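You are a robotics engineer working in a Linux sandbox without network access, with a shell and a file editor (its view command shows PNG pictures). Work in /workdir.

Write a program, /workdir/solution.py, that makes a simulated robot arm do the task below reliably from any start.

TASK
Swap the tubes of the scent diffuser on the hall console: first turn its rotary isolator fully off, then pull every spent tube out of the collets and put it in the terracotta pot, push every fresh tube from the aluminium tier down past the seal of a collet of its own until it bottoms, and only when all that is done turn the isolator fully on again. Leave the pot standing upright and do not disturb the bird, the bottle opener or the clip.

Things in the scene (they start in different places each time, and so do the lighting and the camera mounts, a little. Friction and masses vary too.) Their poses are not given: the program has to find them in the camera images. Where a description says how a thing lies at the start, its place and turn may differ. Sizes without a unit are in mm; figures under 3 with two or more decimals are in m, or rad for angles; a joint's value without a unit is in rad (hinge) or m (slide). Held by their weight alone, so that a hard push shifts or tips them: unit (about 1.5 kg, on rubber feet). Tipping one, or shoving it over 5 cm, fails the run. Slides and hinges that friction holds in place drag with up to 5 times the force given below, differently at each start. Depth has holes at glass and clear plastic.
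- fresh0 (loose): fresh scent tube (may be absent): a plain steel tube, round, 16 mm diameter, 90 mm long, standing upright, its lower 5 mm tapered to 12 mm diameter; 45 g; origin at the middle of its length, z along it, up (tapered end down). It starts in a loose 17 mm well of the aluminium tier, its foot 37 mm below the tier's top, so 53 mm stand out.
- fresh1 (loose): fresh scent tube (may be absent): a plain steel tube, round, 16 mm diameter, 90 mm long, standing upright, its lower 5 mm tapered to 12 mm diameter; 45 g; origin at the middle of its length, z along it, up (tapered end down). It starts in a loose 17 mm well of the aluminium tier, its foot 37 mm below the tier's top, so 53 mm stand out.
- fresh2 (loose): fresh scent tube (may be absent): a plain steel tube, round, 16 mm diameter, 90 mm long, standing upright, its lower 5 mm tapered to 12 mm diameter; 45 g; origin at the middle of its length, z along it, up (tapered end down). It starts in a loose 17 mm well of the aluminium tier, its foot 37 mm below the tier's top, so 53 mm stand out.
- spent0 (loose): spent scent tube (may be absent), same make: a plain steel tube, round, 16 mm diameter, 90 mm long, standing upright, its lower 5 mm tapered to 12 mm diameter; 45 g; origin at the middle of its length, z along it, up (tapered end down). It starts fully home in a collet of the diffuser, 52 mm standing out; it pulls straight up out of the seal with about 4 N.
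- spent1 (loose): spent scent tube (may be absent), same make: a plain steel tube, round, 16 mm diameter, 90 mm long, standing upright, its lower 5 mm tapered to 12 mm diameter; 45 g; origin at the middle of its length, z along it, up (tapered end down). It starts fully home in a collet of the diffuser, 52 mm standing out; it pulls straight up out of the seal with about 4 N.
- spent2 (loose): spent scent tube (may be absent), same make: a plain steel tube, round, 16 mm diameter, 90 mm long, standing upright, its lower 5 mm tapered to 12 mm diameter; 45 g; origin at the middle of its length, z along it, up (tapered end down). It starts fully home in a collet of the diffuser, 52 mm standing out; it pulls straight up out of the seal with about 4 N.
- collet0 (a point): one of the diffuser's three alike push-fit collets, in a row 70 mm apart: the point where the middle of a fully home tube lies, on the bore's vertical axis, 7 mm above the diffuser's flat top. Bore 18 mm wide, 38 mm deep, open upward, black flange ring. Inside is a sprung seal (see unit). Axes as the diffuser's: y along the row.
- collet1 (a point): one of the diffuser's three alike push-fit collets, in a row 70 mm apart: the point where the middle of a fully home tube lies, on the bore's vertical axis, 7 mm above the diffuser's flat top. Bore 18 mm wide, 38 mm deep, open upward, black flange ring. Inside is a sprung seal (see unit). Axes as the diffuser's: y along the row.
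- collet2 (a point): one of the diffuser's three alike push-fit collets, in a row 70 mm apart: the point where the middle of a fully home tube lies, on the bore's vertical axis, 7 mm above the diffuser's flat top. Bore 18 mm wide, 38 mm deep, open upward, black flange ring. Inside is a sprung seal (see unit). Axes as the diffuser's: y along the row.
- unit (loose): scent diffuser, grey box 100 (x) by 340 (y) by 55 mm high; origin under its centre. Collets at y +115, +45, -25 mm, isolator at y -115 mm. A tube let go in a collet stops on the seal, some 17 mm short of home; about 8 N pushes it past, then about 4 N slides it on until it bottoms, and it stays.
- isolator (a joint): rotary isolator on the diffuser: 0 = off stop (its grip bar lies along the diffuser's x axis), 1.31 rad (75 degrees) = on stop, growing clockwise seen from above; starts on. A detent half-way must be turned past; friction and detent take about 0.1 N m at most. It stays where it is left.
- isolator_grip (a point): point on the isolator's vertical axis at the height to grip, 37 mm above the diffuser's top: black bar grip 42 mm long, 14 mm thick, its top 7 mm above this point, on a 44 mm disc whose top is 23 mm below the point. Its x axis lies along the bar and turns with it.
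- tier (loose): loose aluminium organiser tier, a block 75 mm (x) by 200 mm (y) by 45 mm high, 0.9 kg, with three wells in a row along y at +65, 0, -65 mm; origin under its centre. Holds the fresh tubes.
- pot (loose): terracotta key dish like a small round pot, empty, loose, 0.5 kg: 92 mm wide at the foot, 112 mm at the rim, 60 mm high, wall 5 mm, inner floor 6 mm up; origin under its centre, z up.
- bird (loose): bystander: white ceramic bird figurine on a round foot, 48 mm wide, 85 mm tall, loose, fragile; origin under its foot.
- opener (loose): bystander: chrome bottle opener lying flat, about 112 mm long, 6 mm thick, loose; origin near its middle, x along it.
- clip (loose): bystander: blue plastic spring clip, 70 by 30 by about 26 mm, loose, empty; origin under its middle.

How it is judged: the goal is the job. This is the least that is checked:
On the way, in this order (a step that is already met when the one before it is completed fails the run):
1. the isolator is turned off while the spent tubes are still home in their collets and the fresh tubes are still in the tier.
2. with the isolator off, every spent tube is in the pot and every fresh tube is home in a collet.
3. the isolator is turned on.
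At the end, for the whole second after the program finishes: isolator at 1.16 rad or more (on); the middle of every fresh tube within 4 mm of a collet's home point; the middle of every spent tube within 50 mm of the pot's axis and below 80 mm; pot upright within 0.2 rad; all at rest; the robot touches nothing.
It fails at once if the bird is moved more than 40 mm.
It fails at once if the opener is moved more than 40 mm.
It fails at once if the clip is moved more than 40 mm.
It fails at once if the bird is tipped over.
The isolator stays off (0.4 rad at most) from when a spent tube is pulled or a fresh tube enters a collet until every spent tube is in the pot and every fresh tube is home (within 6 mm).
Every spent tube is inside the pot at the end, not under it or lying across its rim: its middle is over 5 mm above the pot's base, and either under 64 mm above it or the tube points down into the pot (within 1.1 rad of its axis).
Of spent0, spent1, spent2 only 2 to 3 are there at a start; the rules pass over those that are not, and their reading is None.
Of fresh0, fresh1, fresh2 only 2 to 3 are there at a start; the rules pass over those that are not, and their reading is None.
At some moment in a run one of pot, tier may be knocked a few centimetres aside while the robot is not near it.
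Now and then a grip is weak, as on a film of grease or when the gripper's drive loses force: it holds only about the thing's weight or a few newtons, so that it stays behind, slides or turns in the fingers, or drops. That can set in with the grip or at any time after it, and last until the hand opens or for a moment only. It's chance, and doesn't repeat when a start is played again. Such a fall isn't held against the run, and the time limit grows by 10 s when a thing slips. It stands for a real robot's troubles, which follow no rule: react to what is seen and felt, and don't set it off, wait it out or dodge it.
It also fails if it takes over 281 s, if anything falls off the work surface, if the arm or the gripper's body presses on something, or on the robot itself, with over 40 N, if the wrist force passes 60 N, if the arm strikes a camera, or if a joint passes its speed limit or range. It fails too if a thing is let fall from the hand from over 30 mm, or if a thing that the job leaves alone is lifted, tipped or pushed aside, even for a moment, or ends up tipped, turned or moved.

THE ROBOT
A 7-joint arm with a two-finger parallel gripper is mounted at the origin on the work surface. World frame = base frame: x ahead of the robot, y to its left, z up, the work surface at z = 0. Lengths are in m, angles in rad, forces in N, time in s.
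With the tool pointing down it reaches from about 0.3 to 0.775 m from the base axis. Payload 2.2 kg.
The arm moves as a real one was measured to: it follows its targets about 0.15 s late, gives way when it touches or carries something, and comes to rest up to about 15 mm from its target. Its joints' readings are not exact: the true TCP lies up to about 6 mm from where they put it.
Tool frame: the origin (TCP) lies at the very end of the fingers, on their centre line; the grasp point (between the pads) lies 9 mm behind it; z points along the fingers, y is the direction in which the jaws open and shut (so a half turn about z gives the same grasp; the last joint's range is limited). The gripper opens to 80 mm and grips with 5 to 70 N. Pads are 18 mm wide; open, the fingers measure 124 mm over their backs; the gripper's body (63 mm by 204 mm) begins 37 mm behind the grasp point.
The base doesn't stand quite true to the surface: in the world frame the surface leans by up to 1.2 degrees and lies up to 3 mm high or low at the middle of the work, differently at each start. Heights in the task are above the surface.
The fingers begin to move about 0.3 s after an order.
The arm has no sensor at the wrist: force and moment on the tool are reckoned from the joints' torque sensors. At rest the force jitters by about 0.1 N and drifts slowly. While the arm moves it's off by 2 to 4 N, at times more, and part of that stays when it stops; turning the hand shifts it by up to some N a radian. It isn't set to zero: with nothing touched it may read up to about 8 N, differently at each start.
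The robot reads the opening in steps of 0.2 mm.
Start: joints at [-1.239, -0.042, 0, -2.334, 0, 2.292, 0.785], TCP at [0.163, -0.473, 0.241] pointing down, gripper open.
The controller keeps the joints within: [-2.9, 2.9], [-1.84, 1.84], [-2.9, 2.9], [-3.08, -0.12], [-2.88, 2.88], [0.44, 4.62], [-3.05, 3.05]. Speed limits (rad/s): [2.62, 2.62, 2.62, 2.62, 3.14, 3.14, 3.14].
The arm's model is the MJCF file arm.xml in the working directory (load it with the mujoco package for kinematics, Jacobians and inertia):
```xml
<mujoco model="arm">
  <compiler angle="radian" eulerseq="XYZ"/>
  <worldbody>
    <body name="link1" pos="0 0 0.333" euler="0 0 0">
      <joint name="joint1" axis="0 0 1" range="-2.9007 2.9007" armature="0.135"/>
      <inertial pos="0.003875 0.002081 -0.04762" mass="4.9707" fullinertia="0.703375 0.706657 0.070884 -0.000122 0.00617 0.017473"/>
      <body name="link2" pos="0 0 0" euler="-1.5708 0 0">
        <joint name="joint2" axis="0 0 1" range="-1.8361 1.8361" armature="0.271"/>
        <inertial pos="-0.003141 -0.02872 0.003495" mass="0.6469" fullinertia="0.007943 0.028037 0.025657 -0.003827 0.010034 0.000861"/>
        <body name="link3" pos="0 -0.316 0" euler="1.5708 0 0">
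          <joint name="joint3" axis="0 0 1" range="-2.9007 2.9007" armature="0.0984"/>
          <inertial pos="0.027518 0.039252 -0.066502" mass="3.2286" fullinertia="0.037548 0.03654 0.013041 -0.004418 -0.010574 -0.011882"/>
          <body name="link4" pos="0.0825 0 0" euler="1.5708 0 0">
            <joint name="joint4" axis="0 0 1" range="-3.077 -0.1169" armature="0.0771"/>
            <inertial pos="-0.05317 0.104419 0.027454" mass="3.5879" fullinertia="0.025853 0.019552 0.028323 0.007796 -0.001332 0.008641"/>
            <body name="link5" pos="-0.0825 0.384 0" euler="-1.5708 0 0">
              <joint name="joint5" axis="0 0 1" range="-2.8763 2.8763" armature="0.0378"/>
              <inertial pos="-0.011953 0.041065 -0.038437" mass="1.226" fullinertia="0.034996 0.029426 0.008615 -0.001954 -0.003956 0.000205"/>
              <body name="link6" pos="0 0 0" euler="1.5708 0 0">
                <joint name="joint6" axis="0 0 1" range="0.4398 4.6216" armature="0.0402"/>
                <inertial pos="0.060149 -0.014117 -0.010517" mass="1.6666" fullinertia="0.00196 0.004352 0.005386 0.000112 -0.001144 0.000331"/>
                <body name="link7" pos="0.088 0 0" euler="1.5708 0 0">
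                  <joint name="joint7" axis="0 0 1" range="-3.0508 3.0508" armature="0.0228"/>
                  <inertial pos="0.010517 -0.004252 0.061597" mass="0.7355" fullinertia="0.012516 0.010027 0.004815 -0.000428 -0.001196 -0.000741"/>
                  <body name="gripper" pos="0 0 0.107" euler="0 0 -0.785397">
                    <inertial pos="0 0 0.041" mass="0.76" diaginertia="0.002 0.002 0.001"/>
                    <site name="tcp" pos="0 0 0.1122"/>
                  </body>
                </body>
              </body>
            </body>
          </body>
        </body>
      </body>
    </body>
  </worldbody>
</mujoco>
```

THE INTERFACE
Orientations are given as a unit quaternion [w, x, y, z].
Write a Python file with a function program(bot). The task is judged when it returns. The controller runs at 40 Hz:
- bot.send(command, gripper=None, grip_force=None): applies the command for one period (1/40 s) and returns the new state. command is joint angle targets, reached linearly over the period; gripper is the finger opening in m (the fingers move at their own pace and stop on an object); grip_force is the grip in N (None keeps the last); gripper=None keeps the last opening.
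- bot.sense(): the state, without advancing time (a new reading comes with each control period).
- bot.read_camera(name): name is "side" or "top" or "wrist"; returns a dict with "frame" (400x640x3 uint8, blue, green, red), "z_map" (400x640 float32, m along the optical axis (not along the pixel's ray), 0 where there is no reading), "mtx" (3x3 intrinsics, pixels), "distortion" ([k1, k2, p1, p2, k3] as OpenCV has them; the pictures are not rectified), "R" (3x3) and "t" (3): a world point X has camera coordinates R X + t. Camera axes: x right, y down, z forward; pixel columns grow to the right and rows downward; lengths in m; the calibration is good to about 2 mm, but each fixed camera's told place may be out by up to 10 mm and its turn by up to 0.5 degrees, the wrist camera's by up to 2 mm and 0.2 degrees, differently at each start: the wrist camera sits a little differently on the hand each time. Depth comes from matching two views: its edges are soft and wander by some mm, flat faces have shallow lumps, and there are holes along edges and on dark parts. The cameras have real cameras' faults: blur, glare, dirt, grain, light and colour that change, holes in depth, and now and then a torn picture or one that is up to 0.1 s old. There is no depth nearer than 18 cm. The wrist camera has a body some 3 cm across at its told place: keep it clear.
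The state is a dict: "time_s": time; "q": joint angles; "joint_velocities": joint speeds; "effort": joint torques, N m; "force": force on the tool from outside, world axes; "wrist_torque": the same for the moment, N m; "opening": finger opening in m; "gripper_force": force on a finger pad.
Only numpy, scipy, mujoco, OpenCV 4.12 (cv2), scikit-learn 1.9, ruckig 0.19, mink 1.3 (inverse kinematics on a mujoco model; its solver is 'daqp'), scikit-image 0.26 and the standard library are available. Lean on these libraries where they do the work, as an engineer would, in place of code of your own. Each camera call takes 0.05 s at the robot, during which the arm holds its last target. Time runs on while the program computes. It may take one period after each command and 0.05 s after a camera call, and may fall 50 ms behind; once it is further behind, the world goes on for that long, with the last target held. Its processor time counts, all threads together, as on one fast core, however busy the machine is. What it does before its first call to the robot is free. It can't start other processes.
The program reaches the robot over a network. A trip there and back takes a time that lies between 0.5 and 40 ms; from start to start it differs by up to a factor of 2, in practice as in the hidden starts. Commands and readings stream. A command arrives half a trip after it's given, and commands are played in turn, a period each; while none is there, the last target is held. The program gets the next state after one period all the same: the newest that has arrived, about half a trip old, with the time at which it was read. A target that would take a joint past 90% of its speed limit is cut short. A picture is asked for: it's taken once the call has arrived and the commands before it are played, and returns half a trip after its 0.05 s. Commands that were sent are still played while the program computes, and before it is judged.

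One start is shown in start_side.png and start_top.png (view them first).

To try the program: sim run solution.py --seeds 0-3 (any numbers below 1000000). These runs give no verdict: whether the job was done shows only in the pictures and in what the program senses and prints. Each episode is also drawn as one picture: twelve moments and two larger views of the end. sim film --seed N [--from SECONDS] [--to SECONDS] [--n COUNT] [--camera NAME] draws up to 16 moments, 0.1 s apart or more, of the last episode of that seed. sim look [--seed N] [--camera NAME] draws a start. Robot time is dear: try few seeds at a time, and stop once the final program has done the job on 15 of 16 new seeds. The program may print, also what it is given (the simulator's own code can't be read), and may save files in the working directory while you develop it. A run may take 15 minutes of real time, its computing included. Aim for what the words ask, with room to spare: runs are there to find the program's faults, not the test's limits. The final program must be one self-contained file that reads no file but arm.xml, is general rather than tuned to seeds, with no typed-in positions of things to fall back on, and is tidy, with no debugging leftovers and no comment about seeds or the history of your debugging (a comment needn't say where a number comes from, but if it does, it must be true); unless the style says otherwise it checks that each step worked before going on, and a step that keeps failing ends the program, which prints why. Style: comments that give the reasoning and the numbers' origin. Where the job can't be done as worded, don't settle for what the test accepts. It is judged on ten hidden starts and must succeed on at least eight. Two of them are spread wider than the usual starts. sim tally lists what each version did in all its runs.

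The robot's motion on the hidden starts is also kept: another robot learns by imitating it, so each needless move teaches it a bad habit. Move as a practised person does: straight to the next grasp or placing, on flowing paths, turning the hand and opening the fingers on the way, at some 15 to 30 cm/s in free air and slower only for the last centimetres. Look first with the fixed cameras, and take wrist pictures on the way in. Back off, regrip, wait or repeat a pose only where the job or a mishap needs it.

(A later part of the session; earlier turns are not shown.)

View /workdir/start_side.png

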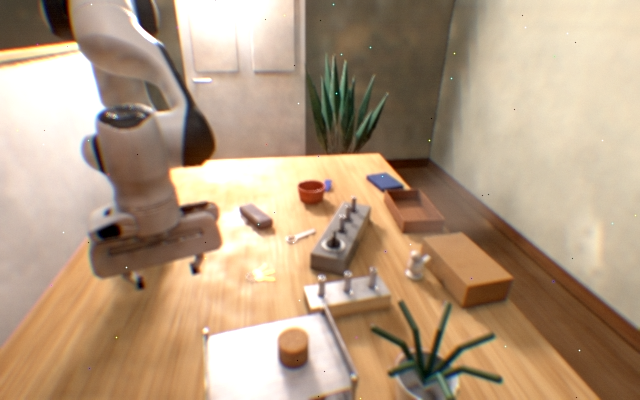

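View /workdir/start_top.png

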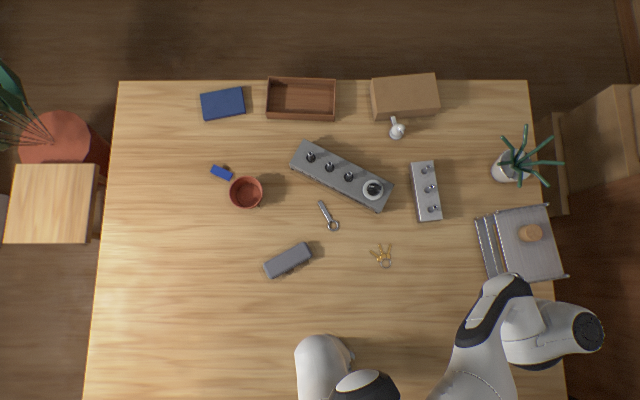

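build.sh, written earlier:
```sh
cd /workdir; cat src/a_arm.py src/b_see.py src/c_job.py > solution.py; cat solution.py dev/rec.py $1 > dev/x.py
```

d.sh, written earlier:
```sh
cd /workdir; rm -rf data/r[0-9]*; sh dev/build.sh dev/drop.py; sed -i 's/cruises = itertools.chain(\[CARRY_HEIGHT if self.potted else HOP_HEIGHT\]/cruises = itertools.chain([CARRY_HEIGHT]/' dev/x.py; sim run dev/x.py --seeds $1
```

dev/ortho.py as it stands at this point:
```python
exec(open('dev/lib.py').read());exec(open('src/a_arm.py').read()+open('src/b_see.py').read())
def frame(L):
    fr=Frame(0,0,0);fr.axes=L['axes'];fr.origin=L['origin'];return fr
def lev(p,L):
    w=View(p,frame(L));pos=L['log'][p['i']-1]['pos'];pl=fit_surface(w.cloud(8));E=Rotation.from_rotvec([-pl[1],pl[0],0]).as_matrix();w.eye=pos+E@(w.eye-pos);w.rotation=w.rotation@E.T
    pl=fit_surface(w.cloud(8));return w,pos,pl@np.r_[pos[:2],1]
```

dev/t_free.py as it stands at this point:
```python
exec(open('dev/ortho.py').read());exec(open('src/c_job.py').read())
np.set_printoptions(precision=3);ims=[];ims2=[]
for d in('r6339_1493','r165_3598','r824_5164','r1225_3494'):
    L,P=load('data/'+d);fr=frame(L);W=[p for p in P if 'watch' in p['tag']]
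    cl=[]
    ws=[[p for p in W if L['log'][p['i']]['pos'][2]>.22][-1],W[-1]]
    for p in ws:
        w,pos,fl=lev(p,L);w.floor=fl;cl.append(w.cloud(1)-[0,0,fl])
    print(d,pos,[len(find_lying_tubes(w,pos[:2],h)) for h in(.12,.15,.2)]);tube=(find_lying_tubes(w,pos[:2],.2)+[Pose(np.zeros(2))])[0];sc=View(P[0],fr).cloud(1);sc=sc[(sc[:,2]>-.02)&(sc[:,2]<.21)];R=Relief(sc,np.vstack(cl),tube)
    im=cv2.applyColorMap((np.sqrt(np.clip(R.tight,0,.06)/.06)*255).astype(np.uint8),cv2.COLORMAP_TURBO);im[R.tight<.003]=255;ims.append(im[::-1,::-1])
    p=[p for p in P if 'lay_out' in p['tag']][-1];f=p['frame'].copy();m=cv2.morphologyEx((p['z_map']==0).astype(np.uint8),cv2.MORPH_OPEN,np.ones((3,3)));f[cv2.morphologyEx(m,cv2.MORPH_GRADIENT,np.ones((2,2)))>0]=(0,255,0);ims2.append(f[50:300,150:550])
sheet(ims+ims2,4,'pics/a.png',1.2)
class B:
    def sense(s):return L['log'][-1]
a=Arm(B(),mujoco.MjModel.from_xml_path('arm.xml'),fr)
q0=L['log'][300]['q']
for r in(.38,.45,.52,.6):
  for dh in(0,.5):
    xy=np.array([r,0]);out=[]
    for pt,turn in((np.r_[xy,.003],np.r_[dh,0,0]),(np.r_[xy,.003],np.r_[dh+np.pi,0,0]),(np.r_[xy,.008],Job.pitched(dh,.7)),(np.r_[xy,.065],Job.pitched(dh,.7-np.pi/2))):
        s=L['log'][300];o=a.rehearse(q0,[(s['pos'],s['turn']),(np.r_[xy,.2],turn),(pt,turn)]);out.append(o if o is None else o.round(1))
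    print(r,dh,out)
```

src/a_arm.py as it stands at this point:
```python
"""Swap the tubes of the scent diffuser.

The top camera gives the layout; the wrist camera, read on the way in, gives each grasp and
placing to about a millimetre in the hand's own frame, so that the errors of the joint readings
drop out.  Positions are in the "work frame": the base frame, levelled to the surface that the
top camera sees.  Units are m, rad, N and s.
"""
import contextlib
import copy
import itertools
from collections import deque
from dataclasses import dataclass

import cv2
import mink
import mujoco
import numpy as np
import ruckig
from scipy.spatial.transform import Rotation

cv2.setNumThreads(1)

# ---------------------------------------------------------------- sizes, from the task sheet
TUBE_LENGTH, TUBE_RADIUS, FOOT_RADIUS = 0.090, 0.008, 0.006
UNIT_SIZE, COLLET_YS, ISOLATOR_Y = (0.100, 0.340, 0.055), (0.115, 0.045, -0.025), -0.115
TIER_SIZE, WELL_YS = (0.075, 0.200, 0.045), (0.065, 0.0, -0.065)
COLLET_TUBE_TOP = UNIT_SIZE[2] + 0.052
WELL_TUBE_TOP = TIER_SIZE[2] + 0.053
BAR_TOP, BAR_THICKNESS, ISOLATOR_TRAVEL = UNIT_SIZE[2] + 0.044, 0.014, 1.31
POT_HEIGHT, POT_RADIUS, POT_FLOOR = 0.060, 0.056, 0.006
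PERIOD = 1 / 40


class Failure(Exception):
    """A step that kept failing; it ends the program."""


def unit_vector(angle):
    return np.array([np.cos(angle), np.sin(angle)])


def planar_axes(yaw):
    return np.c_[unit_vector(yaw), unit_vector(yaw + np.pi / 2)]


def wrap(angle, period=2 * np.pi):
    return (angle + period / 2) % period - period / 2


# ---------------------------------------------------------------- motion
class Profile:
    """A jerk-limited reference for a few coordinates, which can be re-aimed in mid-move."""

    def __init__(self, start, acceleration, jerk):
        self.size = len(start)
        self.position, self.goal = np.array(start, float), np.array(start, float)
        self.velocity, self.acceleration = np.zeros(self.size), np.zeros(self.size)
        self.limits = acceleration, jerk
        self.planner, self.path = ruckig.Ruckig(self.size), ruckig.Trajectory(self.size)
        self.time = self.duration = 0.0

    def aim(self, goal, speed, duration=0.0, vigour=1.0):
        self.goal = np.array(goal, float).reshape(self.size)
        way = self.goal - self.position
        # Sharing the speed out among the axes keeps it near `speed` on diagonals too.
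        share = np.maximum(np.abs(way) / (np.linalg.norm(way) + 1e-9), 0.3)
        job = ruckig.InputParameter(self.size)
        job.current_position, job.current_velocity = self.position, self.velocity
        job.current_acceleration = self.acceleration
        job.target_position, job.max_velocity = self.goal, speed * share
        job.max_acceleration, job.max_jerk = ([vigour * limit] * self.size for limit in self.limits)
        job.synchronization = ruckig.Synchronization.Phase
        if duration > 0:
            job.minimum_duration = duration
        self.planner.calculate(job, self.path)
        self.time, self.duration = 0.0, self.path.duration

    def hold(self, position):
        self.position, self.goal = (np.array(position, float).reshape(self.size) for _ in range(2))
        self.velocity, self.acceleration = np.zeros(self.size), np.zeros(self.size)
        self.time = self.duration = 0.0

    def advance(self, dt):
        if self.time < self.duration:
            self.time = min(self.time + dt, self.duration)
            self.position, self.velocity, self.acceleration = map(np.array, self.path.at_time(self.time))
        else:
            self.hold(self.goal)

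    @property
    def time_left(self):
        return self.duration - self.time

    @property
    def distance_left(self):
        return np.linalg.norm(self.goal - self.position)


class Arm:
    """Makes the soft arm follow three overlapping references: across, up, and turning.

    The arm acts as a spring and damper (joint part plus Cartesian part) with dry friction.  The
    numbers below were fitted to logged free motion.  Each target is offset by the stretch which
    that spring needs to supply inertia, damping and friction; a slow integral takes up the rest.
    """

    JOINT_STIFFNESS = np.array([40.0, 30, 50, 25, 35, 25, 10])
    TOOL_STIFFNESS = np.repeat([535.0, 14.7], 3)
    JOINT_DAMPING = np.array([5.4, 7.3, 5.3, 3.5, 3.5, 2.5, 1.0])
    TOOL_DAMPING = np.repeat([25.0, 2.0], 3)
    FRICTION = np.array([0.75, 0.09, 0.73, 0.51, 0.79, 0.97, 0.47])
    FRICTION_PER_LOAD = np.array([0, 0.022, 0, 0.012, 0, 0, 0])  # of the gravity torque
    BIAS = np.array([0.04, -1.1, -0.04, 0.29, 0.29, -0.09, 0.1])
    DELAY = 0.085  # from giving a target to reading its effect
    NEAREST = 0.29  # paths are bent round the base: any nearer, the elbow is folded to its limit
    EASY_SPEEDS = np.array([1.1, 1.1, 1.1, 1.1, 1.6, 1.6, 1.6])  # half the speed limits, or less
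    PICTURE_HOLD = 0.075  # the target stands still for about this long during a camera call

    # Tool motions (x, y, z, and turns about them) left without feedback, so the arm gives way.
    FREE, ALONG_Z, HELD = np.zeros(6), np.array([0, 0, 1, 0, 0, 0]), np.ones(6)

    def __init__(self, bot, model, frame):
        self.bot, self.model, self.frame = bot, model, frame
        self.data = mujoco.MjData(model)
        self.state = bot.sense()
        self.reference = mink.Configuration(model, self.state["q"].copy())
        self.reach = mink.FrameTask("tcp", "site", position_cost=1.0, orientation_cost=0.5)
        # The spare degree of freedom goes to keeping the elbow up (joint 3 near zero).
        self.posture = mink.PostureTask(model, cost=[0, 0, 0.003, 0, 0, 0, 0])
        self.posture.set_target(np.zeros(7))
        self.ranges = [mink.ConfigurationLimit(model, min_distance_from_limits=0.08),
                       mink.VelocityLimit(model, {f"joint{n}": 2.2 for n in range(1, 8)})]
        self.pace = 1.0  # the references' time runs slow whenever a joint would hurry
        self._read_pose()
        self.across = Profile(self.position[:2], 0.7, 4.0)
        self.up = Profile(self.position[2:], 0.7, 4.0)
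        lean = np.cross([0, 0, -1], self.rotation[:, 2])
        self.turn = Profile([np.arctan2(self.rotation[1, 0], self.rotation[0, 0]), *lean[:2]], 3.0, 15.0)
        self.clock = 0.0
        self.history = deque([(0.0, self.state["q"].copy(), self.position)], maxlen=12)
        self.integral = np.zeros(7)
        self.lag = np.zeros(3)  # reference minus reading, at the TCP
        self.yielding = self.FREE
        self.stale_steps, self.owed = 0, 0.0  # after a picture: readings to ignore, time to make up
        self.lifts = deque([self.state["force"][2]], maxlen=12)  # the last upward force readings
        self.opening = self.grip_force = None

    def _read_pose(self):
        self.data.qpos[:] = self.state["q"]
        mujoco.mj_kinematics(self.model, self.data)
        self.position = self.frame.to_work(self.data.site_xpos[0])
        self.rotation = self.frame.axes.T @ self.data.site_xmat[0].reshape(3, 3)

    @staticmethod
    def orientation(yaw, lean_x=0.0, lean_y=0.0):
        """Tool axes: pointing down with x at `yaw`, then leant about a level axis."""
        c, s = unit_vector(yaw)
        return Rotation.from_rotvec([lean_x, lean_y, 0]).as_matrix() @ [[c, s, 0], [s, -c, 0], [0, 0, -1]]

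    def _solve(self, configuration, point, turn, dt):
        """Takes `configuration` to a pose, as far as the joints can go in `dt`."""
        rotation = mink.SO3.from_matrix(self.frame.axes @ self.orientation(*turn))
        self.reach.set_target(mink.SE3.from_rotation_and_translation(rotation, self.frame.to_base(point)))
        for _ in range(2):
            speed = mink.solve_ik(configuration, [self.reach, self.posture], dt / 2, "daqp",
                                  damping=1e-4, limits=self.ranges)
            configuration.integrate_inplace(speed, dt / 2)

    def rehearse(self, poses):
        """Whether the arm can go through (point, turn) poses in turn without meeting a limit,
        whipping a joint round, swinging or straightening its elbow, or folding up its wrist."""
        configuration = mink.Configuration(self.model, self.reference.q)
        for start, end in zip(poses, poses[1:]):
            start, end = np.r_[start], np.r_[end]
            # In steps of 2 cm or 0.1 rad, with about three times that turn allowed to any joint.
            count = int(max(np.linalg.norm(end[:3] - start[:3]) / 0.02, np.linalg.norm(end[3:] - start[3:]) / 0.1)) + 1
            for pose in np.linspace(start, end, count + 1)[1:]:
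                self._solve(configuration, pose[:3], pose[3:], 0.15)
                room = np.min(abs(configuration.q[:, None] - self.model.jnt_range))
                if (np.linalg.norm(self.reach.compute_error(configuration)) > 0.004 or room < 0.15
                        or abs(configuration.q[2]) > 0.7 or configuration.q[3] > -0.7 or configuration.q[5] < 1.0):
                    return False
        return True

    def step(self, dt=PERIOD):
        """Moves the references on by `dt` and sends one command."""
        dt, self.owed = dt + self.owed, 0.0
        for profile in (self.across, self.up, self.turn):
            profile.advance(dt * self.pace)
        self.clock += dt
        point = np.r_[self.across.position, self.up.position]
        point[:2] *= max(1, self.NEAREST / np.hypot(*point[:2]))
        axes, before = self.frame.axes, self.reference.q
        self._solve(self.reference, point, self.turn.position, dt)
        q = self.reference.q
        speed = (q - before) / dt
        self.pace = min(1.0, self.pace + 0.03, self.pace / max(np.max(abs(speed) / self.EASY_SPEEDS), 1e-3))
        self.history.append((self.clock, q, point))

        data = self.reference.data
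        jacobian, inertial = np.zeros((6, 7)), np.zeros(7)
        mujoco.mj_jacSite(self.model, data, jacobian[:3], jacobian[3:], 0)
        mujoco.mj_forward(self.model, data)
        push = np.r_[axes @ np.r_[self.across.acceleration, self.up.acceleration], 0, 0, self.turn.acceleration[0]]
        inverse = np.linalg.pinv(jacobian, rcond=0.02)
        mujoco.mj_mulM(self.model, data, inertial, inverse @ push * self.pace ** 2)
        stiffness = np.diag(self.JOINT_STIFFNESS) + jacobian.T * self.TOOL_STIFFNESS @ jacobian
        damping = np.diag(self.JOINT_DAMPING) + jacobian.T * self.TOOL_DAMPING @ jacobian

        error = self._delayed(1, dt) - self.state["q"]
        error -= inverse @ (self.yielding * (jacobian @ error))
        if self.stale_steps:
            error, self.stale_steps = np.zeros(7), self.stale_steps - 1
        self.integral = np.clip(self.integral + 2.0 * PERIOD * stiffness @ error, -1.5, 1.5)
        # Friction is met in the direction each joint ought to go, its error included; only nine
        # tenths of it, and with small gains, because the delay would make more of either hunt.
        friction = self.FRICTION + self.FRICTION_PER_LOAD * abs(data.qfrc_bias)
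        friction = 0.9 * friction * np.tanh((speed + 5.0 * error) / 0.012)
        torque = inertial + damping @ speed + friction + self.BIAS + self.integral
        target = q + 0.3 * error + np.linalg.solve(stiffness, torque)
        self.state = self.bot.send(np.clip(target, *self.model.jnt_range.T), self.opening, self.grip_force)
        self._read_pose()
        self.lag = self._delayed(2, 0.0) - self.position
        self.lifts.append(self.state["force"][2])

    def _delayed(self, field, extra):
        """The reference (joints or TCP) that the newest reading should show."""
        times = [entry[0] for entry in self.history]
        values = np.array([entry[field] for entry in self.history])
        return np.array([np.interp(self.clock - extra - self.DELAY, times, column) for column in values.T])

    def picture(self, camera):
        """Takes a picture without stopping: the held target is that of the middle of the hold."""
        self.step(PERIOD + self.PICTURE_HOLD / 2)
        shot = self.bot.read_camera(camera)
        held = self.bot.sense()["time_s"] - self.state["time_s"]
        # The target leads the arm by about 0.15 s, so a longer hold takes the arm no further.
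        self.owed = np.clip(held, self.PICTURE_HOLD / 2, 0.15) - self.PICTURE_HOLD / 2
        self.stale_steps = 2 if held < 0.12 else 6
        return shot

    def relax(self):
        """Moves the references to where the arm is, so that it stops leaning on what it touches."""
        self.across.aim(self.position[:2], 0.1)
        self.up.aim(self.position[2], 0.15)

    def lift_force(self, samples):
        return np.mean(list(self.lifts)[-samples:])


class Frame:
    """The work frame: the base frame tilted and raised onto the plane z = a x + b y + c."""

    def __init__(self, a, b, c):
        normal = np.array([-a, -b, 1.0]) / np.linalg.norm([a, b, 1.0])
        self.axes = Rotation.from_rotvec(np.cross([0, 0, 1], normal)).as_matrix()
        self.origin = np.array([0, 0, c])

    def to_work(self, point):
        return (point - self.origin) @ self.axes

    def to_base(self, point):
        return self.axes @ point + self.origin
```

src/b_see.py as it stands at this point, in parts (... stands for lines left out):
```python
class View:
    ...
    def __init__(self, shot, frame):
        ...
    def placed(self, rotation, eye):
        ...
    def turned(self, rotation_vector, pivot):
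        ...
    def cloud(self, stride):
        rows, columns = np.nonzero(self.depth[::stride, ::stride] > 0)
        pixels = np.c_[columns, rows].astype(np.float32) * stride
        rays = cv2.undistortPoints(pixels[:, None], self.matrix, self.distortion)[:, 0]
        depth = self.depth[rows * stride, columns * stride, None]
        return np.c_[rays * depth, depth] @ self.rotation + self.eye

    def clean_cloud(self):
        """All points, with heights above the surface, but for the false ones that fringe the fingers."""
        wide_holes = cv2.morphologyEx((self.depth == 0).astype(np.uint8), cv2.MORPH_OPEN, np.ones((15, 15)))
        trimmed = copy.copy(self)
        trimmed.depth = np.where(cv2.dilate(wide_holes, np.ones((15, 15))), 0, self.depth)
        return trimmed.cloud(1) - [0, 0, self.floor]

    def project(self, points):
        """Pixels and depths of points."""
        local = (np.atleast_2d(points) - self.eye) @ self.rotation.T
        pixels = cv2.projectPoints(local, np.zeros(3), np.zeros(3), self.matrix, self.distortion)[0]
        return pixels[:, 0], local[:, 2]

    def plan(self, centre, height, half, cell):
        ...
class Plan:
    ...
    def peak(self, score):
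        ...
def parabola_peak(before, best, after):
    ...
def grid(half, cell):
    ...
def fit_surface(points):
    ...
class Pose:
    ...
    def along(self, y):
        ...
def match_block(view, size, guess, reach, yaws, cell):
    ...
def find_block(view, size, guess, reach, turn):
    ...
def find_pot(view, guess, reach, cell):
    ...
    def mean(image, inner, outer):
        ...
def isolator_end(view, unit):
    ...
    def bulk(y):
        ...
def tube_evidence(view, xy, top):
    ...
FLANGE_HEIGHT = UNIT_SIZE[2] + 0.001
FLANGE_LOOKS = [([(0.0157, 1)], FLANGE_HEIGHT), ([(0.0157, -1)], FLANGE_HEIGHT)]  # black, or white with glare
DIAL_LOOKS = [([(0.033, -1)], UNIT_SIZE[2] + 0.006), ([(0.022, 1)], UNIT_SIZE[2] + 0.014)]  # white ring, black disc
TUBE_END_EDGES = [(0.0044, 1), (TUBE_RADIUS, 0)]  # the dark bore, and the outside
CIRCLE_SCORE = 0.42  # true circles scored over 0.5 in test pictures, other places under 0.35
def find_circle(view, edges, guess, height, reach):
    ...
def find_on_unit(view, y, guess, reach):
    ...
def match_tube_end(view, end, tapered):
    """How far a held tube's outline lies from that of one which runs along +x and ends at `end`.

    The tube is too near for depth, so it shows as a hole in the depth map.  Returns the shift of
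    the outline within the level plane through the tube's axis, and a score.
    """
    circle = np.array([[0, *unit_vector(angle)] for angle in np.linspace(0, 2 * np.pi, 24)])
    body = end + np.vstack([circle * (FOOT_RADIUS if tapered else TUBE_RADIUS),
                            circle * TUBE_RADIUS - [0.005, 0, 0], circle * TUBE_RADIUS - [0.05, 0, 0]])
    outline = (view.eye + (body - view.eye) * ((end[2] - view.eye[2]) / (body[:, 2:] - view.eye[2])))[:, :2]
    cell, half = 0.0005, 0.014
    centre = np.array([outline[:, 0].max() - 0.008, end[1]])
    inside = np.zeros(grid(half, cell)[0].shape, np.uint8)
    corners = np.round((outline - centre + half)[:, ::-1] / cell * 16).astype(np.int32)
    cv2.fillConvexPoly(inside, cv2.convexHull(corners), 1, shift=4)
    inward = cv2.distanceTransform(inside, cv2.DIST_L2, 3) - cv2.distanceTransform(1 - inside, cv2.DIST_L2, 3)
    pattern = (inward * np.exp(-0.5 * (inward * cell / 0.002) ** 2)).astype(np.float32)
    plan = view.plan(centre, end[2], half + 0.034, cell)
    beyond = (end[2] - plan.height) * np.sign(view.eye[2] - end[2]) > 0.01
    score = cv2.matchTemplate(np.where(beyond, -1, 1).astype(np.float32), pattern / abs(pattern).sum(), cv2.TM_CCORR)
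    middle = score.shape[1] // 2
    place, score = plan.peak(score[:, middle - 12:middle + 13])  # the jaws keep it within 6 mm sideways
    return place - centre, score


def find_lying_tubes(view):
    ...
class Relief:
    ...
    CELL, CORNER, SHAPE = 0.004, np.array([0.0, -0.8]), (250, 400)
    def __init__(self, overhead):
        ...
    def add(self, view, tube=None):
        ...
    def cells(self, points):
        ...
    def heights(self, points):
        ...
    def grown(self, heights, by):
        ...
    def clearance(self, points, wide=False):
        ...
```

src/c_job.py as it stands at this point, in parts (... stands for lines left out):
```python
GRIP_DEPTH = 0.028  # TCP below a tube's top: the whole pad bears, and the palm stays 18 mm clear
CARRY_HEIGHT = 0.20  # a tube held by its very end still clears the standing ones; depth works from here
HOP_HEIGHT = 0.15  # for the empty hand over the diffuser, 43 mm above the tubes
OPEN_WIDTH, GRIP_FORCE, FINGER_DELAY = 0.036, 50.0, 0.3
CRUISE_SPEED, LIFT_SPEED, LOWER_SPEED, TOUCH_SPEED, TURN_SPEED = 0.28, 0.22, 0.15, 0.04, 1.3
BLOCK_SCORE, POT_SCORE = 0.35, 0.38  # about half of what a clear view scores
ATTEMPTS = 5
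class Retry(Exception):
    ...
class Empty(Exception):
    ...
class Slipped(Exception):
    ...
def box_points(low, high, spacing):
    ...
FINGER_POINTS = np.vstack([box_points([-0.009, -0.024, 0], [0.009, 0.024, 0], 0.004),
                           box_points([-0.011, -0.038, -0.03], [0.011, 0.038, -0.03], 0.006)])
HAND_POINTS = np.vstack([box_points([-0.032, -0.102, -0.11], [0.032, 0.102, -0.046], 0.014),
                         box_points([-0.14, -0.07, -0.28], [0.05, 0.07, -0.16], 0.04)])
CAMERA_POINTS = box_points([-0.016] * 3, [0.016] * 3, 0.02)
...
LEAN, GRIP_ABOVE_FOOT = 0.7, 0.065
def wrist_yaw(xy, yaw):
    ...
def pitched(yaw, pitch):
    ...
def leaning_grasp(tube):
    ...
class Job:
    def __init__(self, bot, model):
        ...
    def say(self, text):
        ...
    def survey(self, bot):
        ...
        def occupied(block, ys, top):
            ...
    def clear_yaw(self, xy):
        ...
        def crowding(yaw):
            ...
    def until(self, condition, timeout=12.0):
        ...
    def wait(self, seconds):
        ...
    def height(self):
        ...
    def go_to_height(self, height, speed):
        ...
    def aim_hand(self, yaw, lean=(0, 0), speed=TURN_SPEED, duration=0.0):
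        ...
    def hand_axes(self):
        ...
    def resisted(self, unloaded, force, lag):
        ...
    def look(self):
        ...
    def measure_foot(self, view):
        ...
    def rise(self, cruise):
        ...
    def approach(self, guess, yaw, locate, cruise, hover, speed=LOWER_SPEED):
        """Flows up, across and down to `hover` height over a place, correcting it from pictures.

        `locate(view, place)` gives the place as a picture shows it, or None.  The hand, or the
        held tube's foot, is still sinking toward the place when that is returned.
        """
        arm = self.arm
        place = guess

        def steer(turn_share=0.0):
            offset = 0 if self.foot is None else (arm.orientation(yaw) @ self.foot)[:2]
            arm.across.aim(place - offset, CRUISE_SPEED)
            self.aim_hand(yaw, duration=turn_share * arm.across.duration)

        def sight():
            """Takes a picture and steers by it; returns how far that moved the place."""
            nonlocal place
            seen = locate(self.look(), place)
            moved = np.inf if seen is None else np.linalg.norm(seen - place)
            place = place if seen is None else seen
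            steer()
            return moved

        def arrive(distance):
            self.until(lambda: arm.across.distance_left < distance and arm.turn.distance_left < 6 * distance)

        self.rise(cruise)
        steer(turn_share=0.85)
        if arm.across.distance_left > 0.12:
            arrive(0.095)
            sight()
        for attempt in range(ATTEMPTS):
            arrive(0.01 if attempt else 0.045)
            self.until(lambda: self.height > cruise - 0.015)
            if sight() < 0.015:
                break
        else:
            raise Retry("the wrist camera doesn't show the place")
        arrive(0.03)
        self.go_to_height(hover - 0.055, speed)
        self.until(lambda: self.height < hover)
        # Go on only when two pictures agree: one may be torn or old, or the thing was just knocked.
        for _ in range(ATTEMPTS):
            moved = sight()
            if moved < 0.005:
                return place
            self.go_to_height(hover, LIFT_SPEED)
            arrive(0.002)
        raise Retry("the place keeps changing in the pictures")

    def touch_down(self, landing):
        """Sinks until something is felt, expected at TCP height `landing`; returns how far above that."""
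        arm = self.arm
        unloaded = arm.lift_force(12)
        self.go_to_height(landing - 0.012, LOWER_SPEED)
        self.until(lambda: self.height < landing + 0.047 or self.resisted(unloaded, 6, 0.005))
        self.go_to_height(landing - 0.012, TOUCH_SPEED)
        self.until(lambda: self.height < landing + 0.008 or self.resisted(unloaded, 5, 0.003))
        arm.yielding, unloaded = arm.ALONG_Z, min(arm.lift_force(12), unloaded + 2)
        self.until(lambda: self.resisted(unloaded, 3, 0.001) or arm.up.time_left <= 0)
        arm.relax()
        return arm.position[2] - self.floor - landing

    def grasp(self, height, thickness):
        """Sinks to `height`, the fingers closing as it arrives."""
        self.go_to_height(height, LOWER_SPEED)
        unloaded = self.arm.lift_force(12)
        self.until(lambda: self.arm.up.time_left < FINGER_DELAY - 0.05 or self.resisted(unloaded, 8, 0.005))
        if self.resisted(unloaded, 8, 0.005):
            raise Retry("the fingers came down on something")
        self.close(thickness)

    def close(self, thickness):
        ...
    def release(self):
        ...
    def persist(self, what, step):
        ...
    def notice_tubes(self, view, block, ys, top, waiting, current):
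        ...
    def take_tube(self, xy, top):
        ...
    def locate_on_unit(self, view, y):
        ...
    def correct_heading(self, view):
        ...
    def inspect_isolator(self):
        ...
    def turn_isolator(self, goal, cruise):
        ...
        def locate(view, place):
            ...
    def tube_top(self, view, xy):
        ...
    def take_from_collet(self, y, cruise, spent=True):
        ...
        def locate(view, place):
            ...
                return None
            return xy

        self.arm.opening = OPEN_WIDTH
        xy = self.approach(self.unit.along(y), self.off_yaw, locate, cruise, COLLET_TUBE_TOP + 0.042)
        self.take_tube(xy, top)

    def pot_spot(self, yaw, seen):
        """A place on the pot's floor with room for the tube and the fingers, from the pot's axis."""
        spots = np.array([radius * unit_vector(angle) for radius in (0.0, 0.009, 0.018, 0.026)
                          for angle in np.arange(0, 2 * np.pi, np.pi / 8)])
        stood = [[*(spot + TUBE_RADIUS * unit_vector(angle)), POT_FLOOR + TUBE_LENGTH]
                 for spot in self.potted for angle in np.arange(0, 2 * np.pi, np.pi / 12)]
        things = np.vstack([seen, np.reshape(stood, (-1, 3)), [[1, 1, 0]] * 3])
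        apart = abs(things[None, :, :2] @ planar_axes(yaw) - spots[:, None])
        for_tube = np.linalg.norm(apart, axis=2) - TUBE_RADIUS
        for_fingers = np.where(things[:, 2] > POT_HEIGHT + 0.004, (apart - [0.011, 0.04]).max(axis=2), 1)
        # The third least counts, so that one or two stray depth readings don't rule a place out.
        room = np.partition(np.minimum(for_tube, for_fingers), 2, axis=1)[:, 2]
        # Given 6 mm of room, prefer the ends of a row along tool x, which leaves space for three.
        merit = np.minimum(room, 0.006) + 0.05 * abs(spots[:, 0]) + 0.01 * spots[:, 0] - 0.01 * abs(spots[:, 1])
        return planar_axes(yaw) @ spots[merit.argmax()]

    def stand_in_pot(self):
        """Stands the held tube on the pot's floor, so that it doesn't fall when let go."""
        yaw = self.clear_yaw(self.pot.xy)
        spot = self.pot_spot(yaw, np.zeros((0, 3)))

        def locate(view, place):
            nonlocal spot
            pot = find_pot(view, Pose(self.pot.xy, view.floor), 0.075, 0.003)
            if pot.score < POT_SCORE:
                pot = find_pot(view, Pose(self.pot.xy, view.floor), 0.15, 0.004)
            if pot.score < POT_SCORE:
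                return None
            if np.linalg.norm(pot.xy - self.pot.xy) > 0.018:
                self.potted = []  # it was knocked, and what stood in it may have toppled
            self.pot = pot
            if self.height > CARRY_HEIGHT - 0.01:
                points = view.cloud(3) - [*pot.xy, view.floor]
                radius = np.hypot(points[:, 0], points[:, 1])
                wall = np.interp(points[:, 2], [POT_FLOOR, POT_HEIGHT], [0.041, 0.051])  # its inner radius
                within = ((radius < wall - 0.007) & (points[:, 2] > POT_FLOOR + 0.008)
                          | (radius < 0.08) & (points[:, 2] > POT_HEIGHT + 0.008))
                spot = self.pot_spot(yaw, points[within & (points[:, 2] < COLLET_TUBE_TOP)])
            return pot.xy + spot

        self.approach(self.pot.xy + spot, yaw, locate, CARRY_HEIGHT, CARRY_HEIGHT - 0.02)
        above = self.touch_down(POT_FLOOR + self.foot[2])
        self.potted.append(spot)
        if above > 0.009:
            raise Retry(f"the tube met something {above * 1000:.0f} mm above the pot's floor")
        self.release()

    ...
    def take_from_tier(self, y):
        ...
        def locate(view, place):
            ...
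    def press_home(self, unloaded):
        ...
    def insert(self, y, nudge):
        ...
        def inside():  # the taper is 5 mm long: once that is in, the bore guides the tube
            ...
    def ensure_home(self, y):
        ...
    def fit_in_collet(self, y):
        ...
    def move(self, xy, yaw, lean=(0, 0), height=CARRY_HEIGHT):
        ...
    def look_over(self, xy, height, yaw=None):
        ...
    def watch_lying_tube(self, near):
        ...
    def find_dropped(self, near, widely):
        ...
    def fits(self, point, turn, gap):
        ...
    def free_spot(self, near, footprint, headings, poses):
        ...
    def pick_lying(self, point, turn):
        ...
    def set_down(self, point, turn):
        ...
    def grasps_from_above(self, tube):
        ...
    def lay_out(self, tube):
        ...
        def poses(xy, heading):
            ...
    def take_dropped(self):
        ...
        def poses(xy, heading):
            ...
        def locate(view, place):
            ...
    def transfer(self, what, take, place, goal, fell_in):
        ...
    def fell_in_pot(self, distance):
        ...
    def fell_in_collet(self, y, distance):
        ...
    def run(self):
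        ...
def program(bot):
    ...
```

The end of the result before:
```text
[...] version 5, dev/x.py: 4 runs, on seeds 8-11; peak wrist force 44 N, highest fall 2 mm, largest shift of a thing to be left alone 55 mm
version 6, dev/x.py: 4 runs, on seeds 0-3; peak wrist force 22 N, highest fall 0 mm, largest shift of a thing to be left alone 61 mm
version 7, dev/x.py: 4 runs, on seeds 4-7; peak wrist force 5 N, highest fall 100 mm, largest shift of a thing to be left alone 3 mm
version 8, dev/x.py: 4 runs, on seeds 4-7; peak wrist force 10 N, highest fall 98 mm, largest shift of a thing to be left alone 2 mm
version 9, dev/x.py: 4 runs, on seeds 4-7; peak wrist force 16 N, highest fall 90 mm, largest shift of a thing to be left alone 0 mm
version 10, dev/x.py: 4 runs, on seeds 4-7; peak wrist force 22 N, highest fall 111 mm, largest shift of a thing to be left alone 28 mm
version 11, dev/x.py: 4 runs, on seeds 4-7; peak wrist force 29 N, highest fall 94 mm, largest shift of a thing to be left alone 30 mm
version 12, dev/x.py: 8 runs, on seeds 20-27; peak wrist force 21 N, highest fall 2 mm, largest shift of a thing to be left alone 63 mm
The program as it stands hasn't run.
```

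```bash
cd /workdir; f=$(grep -l "seed 27" /tmp/bash_jobs.*/*/stdout | head -3); for x in $f; do echo $x; grep -v DBG $x | head -70; done; cat dev/rec.py; ls data
```

```text

import pickle as _pk, os as _os, traceback as _tb
_program = program
TAG = ['']
class _Bot:
    def __init__(s, bot): s.b = bot; s.log = []; s.pics = []
    def sense(s): return s.b.sense()
    def send(s, q, g=None, f=None):
        st = s.b.send(q, g, f); a = _ARM[0] if _ARM else None
        s.log.append(dict(st, cmd=q, g=g, tag=_tag(), pos=a.position, rot=a.rotation, lag=a.lag, ref=np.r_[a.across.position, a.up.position], turn=a.turn.position.copy(), floor=_JOB[0].floor, foot=None if _JOB[0].foot is None else _JOB[0].foot.copy()) if a else dict(st)); return st
    def read_camera(s, n):
        c = s.b.read_camera(n); s.pics.append(dict(c, name=n, tag=_tag(), skew=_JOB[0].skew.copy() if _JOB and hasattr(_JOB[0],'skew') else None, i=len(s.log), st=s.b.sense())); return c
import sys as _sys, gc as _gc
_gc.disable()
def _tag():
    f = _sys._getframe(2); o = []
    while f:
        n = f.f_code.co_name
        if n in Job.__dict__ and n not in ('until','wait','persist','run','look'): o.append(n)
        f = f.f_back
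    return '/'.join(o[:2][::-1])
_JOB = []
_ji = Job.__init__
def _j(s, *a): _JOB.append(s); _ji(s, *a)
Job.__init__ = _j
_ARM = []
_init = Arm.__init__
def _i(s, *a, **k): _init(s, *a, **k); _ARM.append(s)
Arm.__init__ = _i
def program(bot):
    b = _Bot(bot); f = bot.sense()['force']
    try: _program(b)
    except Exception: print(_tb.format_exc())
    name = f'data/r{abs(f[0]*1000):.0f}_{abs(f[1]*1000):.0f}'; print('saved', name); _os.makedirs(name, exist_ok=True)
    for p in b.pics: p['z_map'] = (p['z_map']*1e4).clip(0,65000).astype(np.uint16)
    _pk.dump(dict(log=b.log, axes=_ARM[0].frame.axes, origin=_ARM[0].frame.origin), open(name+'/log.pkl', 'wb'))
    for k in range(0, max(len(b.pics),200), 40): _pk.dump(b.pics[k:k+40], open(name+f'/p{k:03d}.pkl', 'wb'))
cap0_62483.pkl
cap10_34106.pkl
cap11_34700.pkl
cap1_62792.pkl
cap2_96574.pkl
cap3_96771.pkl
cap4_97599.pkl
cap5_98712.pkl
cap6_16686.pkl
cap7_18067.pkl
cap8_18237.pkl
cap9_21425.pkl
exc_-1.241.pkl
exc_0.971.pkl
model.npy
model2.npy
old
probe_0.580_0.004.pkl
probe_0.584_-0.012.pkl
probe_0.680_-0.140.pkl
r1009_3727
r1090_1115
r1869_2304
r2099_3687
r406_1533
r4116_1497
r4331_1904
r4506_1833
```

```bash
cd /workdir; f=$(grep -l "r4506_1833\|r406_1533\|r1009_3727" /tmp/bash_jobs.*/*/stdout | xargs grep -l "saved" | head -4); for x in $f; do echo $x; grep -v DBG $x | cut -c1-400 | head -70; done; cat dev/lib.py
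```

```text
import pickle,glob,time,sys,os
import numpy as np,cv2
np.set_printoptions(precision=1,suppress=True,linewidth=220)
def load(d):
    L=pickle.load(open(d+'/log.pkl','rb'));P=sum([pickle.load(open(f,'rb')) for f in sorted(glob.glob(d+'/p*.pkl'))],[])
    for p in P:p['z_map']=p['z_map'].astype(np.float32)/1e4
    return L,P
def sheet(ims,n,name,scale=1):
    ims=[cv2.resize(i,None,fx=scale,fy=scale,interpolation=cv2.INTER_AREA) for i in ims];ims+=[ims[0]*0]*(-len(ims)%n)
    cv2.imwrite(name,np.vstack([np.hstack(ims[i:i+n]) for i in range(0,len(ims),n)]))
def show(L,t0,t1,k=2):
    for s in [s for s in L['log'] if t0<=s['time_s']<=t1][::k]:
        print(f"{s['time_s']:.2f} {s['tag']:12s}",s['pos']*1000,s['lag']*1000,s['force'],f"Mz {s['wrist_torque'][2]:.2f} yaw {np.arctan2(s['rot'][1,0],s['rot'][0,0]):.3f} {s['turn'][0]:.3f} op {s['opening']*1000:.1f} {s['gripper_force']:.0f}")
def segs(L):
    o=[]
    for s in L['log']:
        if not o or o[-1][0]!=s['tag']:o.append([s['tag'],s['time_s'],0,0])
        o[-1][2]=s['time_s'];o[-1][3]=max(o[-1][3],np.linalg.norm(s['force']-L['log'][0]['force']))
    return o
def plot(d,name,t0=0,t1=1e9):
    L=pickle.load(open(d+'/log.pkl','rb'))['log'];L=[s for s in L if t0<=s['time_s']<=t1];t=np.array([s['time_s'] for s in L]);p=np.array([s['pos'] for s in L])
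    rows=[]
    q=np.array([s['joint_velocities'] for s in L])
    import mujoco
    M=mujoco.MjModel.from_xml_path('arm.xml');D=mujoco.MjData(M);v=[]
    for s in L:
        D.qpos[:]=s['q'];mujoco.mj_kinematics(M,D);mujoco.mj_comPos(M,D);J=np.zeros((3,7));mujoco.mj_jacSite(M,D,J,None,0);v.append(J@s['joint_velocities'])
    v=np.array(v)
    for nm,y,lo,hi in(('z,open',np.c_[p[:,2],[s['opening'] for s in L]],0,.25),('speed,vz',np.c_[np.linalg.norm(v,axis=1),v[:,2]],-.2,.4),('lag mm',np.array([s['lag'] for s in L])*1000,-8,8),('force',np.array([s['force']-L[0]['force'] for s in L]),-15,25)):
        im=np.full((230,1900,3),255,np.uint8);X=(t-t[0])/(t[-1]-t[0])*1899
        for k in range(int(t[0]),int(t[-1])+1):
            x=int((k-t[0])/(t[-1]-t[0])*1899);cv2.line(im,(x,0),(x,229),(225,225,225));cv2.putText(im,str(k),(x,225),0,.35,(0,0,0))
        y0=int(229-(0-lo)/(hi-lo)*229);cv2.line(im,(0,y0),(1899,y0),(150,150,150))
        for c,col in zip(y.T,((0,0,255),(0,150,0),(255,0,0))):cv2.polylines(im,[np.c_[X,229-(c-lo)/(hi-lo)*229].astype(np.int32)],False,col,1,cv2.LINE_AA)
        cv2.putText(im,f'{nm} {lo}..{hi}',(5,15),0,.5,(0,0,0));im[-1]=0;rows.append(im)
    cv2.imwrite(name,np.vstack(rows))
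def ends(files,name):
    ims=[]
    for f in files:
        im=cv2.imread(f)[675:];ims.append(np.hstack([cv2.resize(im[:,:600],(427,320)),cv2.resize(im[110:350,740:1060],(427,320))]));cv2.putText(ims[-1],f.split('_')[-1],(5,20),0,.7,(0,255,255),2)
    sheet(ims,2,name)
```

```bash
cd /workdir; cp -r src src_v12; python - <<'E'
import re
def sub(f,a,b):
    s=open(f).read(); assert s.count(a)==1,(f,a,s.count(a)); open(f,'w').write(s.replace(a,b))
A,B,C='src/a_arm.py','src/b_see.py','src/c_job.py'
sub(A,'''        self.across.aim(self.position[:2], 0.1)
        self.up.aim(self.position[2], 0.15)
''','''        self.up.hold(self.up.position)  # braking smoothly would first push some centimetres further
        self.up.aim(self.position[2], 0.15)
        self.across.aim(self.position[:2], 0.1)
''')
sub(B,'''    def clean_cloud(self):
        """All points, with heights above the surface, but for the false ones that fringe the fingers."""
        wide_holes = cv2.morphologyEx((self.depth == 0).astype(np.uint8), cv2.MORPH_OPEN, np.ones((15, 15)))
        trimmed = copy.copy(self)
        trimmed.depth = np.where(cv2.dilate(wide_holes, np.ones((15, 15))), 0, self.depth)
        return trimmed.cloud(1) - [0, 0, self.floor]
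''','''    def with_depth(self, depth):
        other = copy.copy(self)
        other.depth = depth
        return other

    def clean_cloud(self, stride=1):
        """Points, with heights above the surface, but for the false ones that fringe the fingers."""
        wide_holes = cv2.morphologyEx((self.depth == 0).astype(np.uint8), cv2.MORPH_OPEN, np.ones((15, 15)))
        fringe = cv2.dilate(wide_holes, np.ones((15, 15)))
        return self.with_depth(np.where(fringe, 0, self.depth)).cloud(stride) - [0, 0, self.floor]

    def without_edges(self):
        """The same picture without the depth readings that are smeared across a step."""
        step = cv2.morphologyEx(self.depth, cv2.MORPH_GRADIENT, np.ones((3, 3)))
        return self.with_depth(np.where((step > 0.006) & (step < 0.1), 1e-4, self.depth).astype(np.float32))
''')
E
grep -n "without_edges" src/*
```

```text
src/b_see.py:42:    def without_edges(self):
```

```bash
cd /workdir; python - <<'E'
def sub(f,a,b):
    s=open(f).read(); assert s.count(a)==1,(f,a,s.count(a)); open(f,'w').write(s.replace(a,b))
A,B,C='src/a_arm.py','src/b_see.py','src/c_job.py'
s=open(B).read(); i=s.index('    def clean_cloud'); j=s.index('    def project')
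s=s[:i]+'''    def clean_cloud(self, stride=1, max_step=np.inf):
        """Points, with heights above the surface, but for the false ones that fringe the fingers
        and those smeared across a step in depth of over `max_step`."""
        wide_holes = cv2.morphologyEx((self.depth == 0).astype(np.uint8), cv2.MORPH_OPEN, np.ones((15, 15)))
        false = cv2.dilate(wide_holes, np.ones((15, 15))) > 0
        false |= cv2.morphologyEx(self.depth, cv2.MORPH_GRADIENT, np.ones((3, 3))) > max_step
        return self.with_depth(np.where(false, 0, self.depth)).cloud(stride) - [0, 0, self.floor]

'''+s[j:]
open(B,'w').write(s)
sub(B,'''    plan = view.plan(centre, end[2], half + 0.034, cell)
''','''    # Whatever has a depth of over 20 cm is background, on whichever side of the plane it lies.
    plan = view.with_depth(np.where(view.depth > 0.2, 1, view.depth)).plan(centre, end[2], half + 0.034, cell)
''')
sub(C,'''    def pot_spot(self, yaw, seen):
        """A place on the pot's floor with room for the tube and the fingers, from the pot's axis."""
        spots = np.array([radius * unit_vector(angle) for radius in (0.0, 0.009, 0.018, 0.026)
                          for angle in np.arange(0, 2 * np.pi, np.pi / 8)])
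''','''    def pot_spot(self, yaw, seen, planned=None):
        """A place on the pot's floor with room for the tube and the fingers, from the pot's axis."""
        spots = np.array([radius * unit_vector(angle) for radius in (0.0, 0.009, 0.018, 0.026)
                          for angle in np.arange(0, 2 * np.pi, np.pi / 8)])
''')
sub(C,'''        return planar_axes(yaw) @ spots[merit.argmax()]
''','''        spots = spots @ planar_axes(yaw).T
        if planned is not None:  # a plan is changed only for want of room, not for noise in the depth
            merit += (room > 0.002) * (np.linalg.norm(spots - planned, axis=1) < 0.001)
        return spots[merit.argmax()]
''')
sub(C,'''            if self.height > CARRY_HEIGHT - 0.01:
                points = view.cloud(3) - [*pot.xy, view.floor]
''','''            if self.height > CARRY_HEIGHT - 0.01:
                points = view.clean_cloud(3, 0.006) - [*pot.xy, 0]
''')
sub(C,'''points[within & (points[:, 2] < COLLET_TUBE_TOP)])''','''points[within & (points[:, 2] < COLLET_TUBE_TOP)], spot)''')
sub(C,'''        def sight():
            """Takes a picture and steers by it; returns how far that moved the place."""
            nonlocal place
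            seen = locate(self.look(), place)
            moved = np.inf if seen is None else np.linalg.norm(seen - place)
            place = place if seen is None else seen
            steer()
            return moved
''','''        def sight():
            """Takes a picture and steers by it; returns how far that moved the place."""
            nonlocal place
            seen = locate(self.look(), place)
            moved = np.inf if seen is None else np.linalg.norm(seen - place)
            place = place if seen is None else seen
            if moved > 0.005 and self.height < hover:  # too low to swerve: first get clear of the tubes
                arm.up.aim(self.floor + hover, LIFT_SPEED, vigour=2.0)
                self.until(lambda: arm.up.time_left < 0.15)
            steer()
            return moved
''')
sub(C,'''        arrive(0.03)
        self.go_to_height(hover - 0.055, speed)
''','''        arrive(0.03)
        self.until(lambda: arm.across.time_left < 0.5)  # the time it takes to sink to the tubes' tops
        self.go_to_height(hover - 0.055, speed)
''')
sub(C,'''            moved = sight()
            if moved < 0.005:
                return place
            self.go_to_height(hover, LIFT_SPEED)
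            arrive(0.002)
''','''            if sight() <= 0.005:
                return place
            arrive(0.002)
''')
sub(C,'''        if self.resisted(unloaded, 8, 0.005):
            raise Retry("the fingers came down on something")
''','''        if self.resisted(unloaded, 8, 0.005):
            self.arm.relax()
            raise Retry("the fingers came down on something")
''')
sub(C,'''        above = self.touch_down(POT_FLOOR + self.foot[2])
''','''        # If the tube seemed to slide, feel on as far as the length it was gripped at would need.
        above = self.touch_down(POT_FLOOR + self.foot[2], 0.012 + max(self.foot[2] - self.gripped_foot[2], 0))
''')
sub(C,'''    def touch_down(self, landing):
        """Sinks until something is felt, expected at TCP height `landing`; returns how far above that."""
        arm = self.arm
        unloaded = arm.lift_force(12)
        self.go_to_height(landing - 0.012, LOWER_SPEED)
        self.until(lambda: self.height < landing + 0.047 or self.resisted(unloaded, 6, 0.005))
        self.go_to_height(landing - 0.012, TOUCH_SPEED)
''','''    def touch_down(self, landing, beyond=0.012):
        """Sinks until something is felt, expected at TCP height `landing`; returns how far above that."""
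        arm = self.arm
        unloaded = arm.lift_force(12)
        self.go_to_height(landing - beyond, LOWER_SPEED)
        self.until(lambda: self.height < landing + 0.047 or self.resisted(unloaded, 6, 0.005))
        self.go_to_height(landing - beyond, TOUCH_SPEED)
''')
E
sh dev/build.sh; cat dev/build.sh; cat dev/ortho.py | head -30
```

```text
cd /workdir; cat src/a_arm.py src/b_see.py src/c_job.py > solution.py; cat solution.py dev/rec.py $1 > dev/x.py
exec(open('dev/lib.py').read());exec(open('src/a_arm.py').read()+open('src/b_see.py').read())
def frame(L):
    fr=Frame(0,0,0);fr.axes=L['axes'];fr.origin=L['origin'];return fr
def lev(p,L):
    w=View(p,frame(L));pos=L['log'][p['i']-1]['pos'];pl=fit_surface(w.cloud(8));E=Rotation.from_rotvec([-pl[1],pl[0],0]).as_matrix();w.eye=pos+E@(w.eye-pos);w.rotation=w.rotation@E.T
    pl=fit_surface(w.cloud(8));return w,pos,pl@np.r_[pos[:2],1]
```

```bash
cd /workdir; python - <<'E'
def sub(f,a,b):
    s=open(f).read(); assert s.count(a)==1,(f,a,s.count(a)); open(f,'w').write(s.replace(a,b))
sub('src/c_job.py','''            if moved > 0.005 and self.height < hover:  # too low to swerve: first get clear of the tubes
''','''            if moved > 0.005 and arm.up.goal[0] < self.floor + hover - 0.02:  # too low to swerve: rise first
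''')
sub('dev/rec.py',"    name = f'data","    b.read_camera('top')\n    name = f'data")
E
mkdir -p data/v12; mv data/r[0-9]* data/v12/; sh dev/build.sh; sim run dev/x.py --seeds 21-24
```

```text
seed 21: ran (57.18 s, 0.46 s of it while the program computed)
  peaks (forces smoothed over 0.04 s; joint_speed as a share of its limit): {'wrist_N': 19.0, 'joint_speed': 0.32}
  printed:
      6.7 s: isolator off
     12.0 s: spent tube in the pot
     18.1 s: spent tube in the pot
     24.7 s: spent tube in the pot
     33.4 s: fresh tube home
     41.3 s: fresh tube home
     50.2 s: fresh tube home
     55.7 s: isolator on, at 1.30 rad; done
    saved data/r4116_1497
seed 22: ran (63.51 s, 0.4 s of it while the program computed)
  peaks (forces smoothed over 0.04 s; joint_speed as a share of its limit): {'wrist_N': 19.9, 'joint_speed': 0.33}
  printed:
      6.9 s: isolator off
     13.1 s: spent tube in the pot
     20.9 s: spent tube in the pot
     29.2 s: spent tube in the pot
     39.1 s: fresh tube home
     47.5 s: fresh tube home
     56.5 s: fresh tube home
     61.9 s: isolator on, at 1.25 rad; done
    saved data/r1009_3727
seed 23: ran (51.83 s, 0.51 s of it while the program computed)
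  peaks (forces smoothed over 0.04 s; joint_speed as a share of its limit): {'wrist_N': 19.95, 'joint_speed': 0.32}
  printed:
      6.8 s: isolator off
     12.7 s: spent tube in the pot
     19.2 s: spent tube in the pot
     25.4 s: spent tube in the pot
     35.5 s: fresh tube home
     44.8 s: fresh tube home
     50.2 s: isolator on, at 1.31 rad; done
    saved data/r4506_1833
seed 24: ran (48.13 s, 0.34 s of it while the program computed)
  peaks (forces smoothed over 0.04 s; joint_speed as a share of its limit): {'wrist_N': 19.91, 'joint_speed': 0.34}
  printed:
      7.1 s: isolator off
      9.9 s: a spent tube slipped from the fingers
     15.7 s: spent tube in the pot
     22.9 s: spent tube in the pot
     32.5 s: fresh tube home
     41.2 s: fresh tube home
     46.6 s: isolator on, at 1.31 rad; done
    saved data/r1090_1115
seed 21 drawn, picture: /workdir/pics/film_59_21.png
seed 22 drawn, picture: /workdir/pics/film_59_22.png
seed 23 drawn, picture: /workdir/pics/film_59_23.png
seed 24 drawn, picture: /workdir/pics/film_59_24.png
4 run
```

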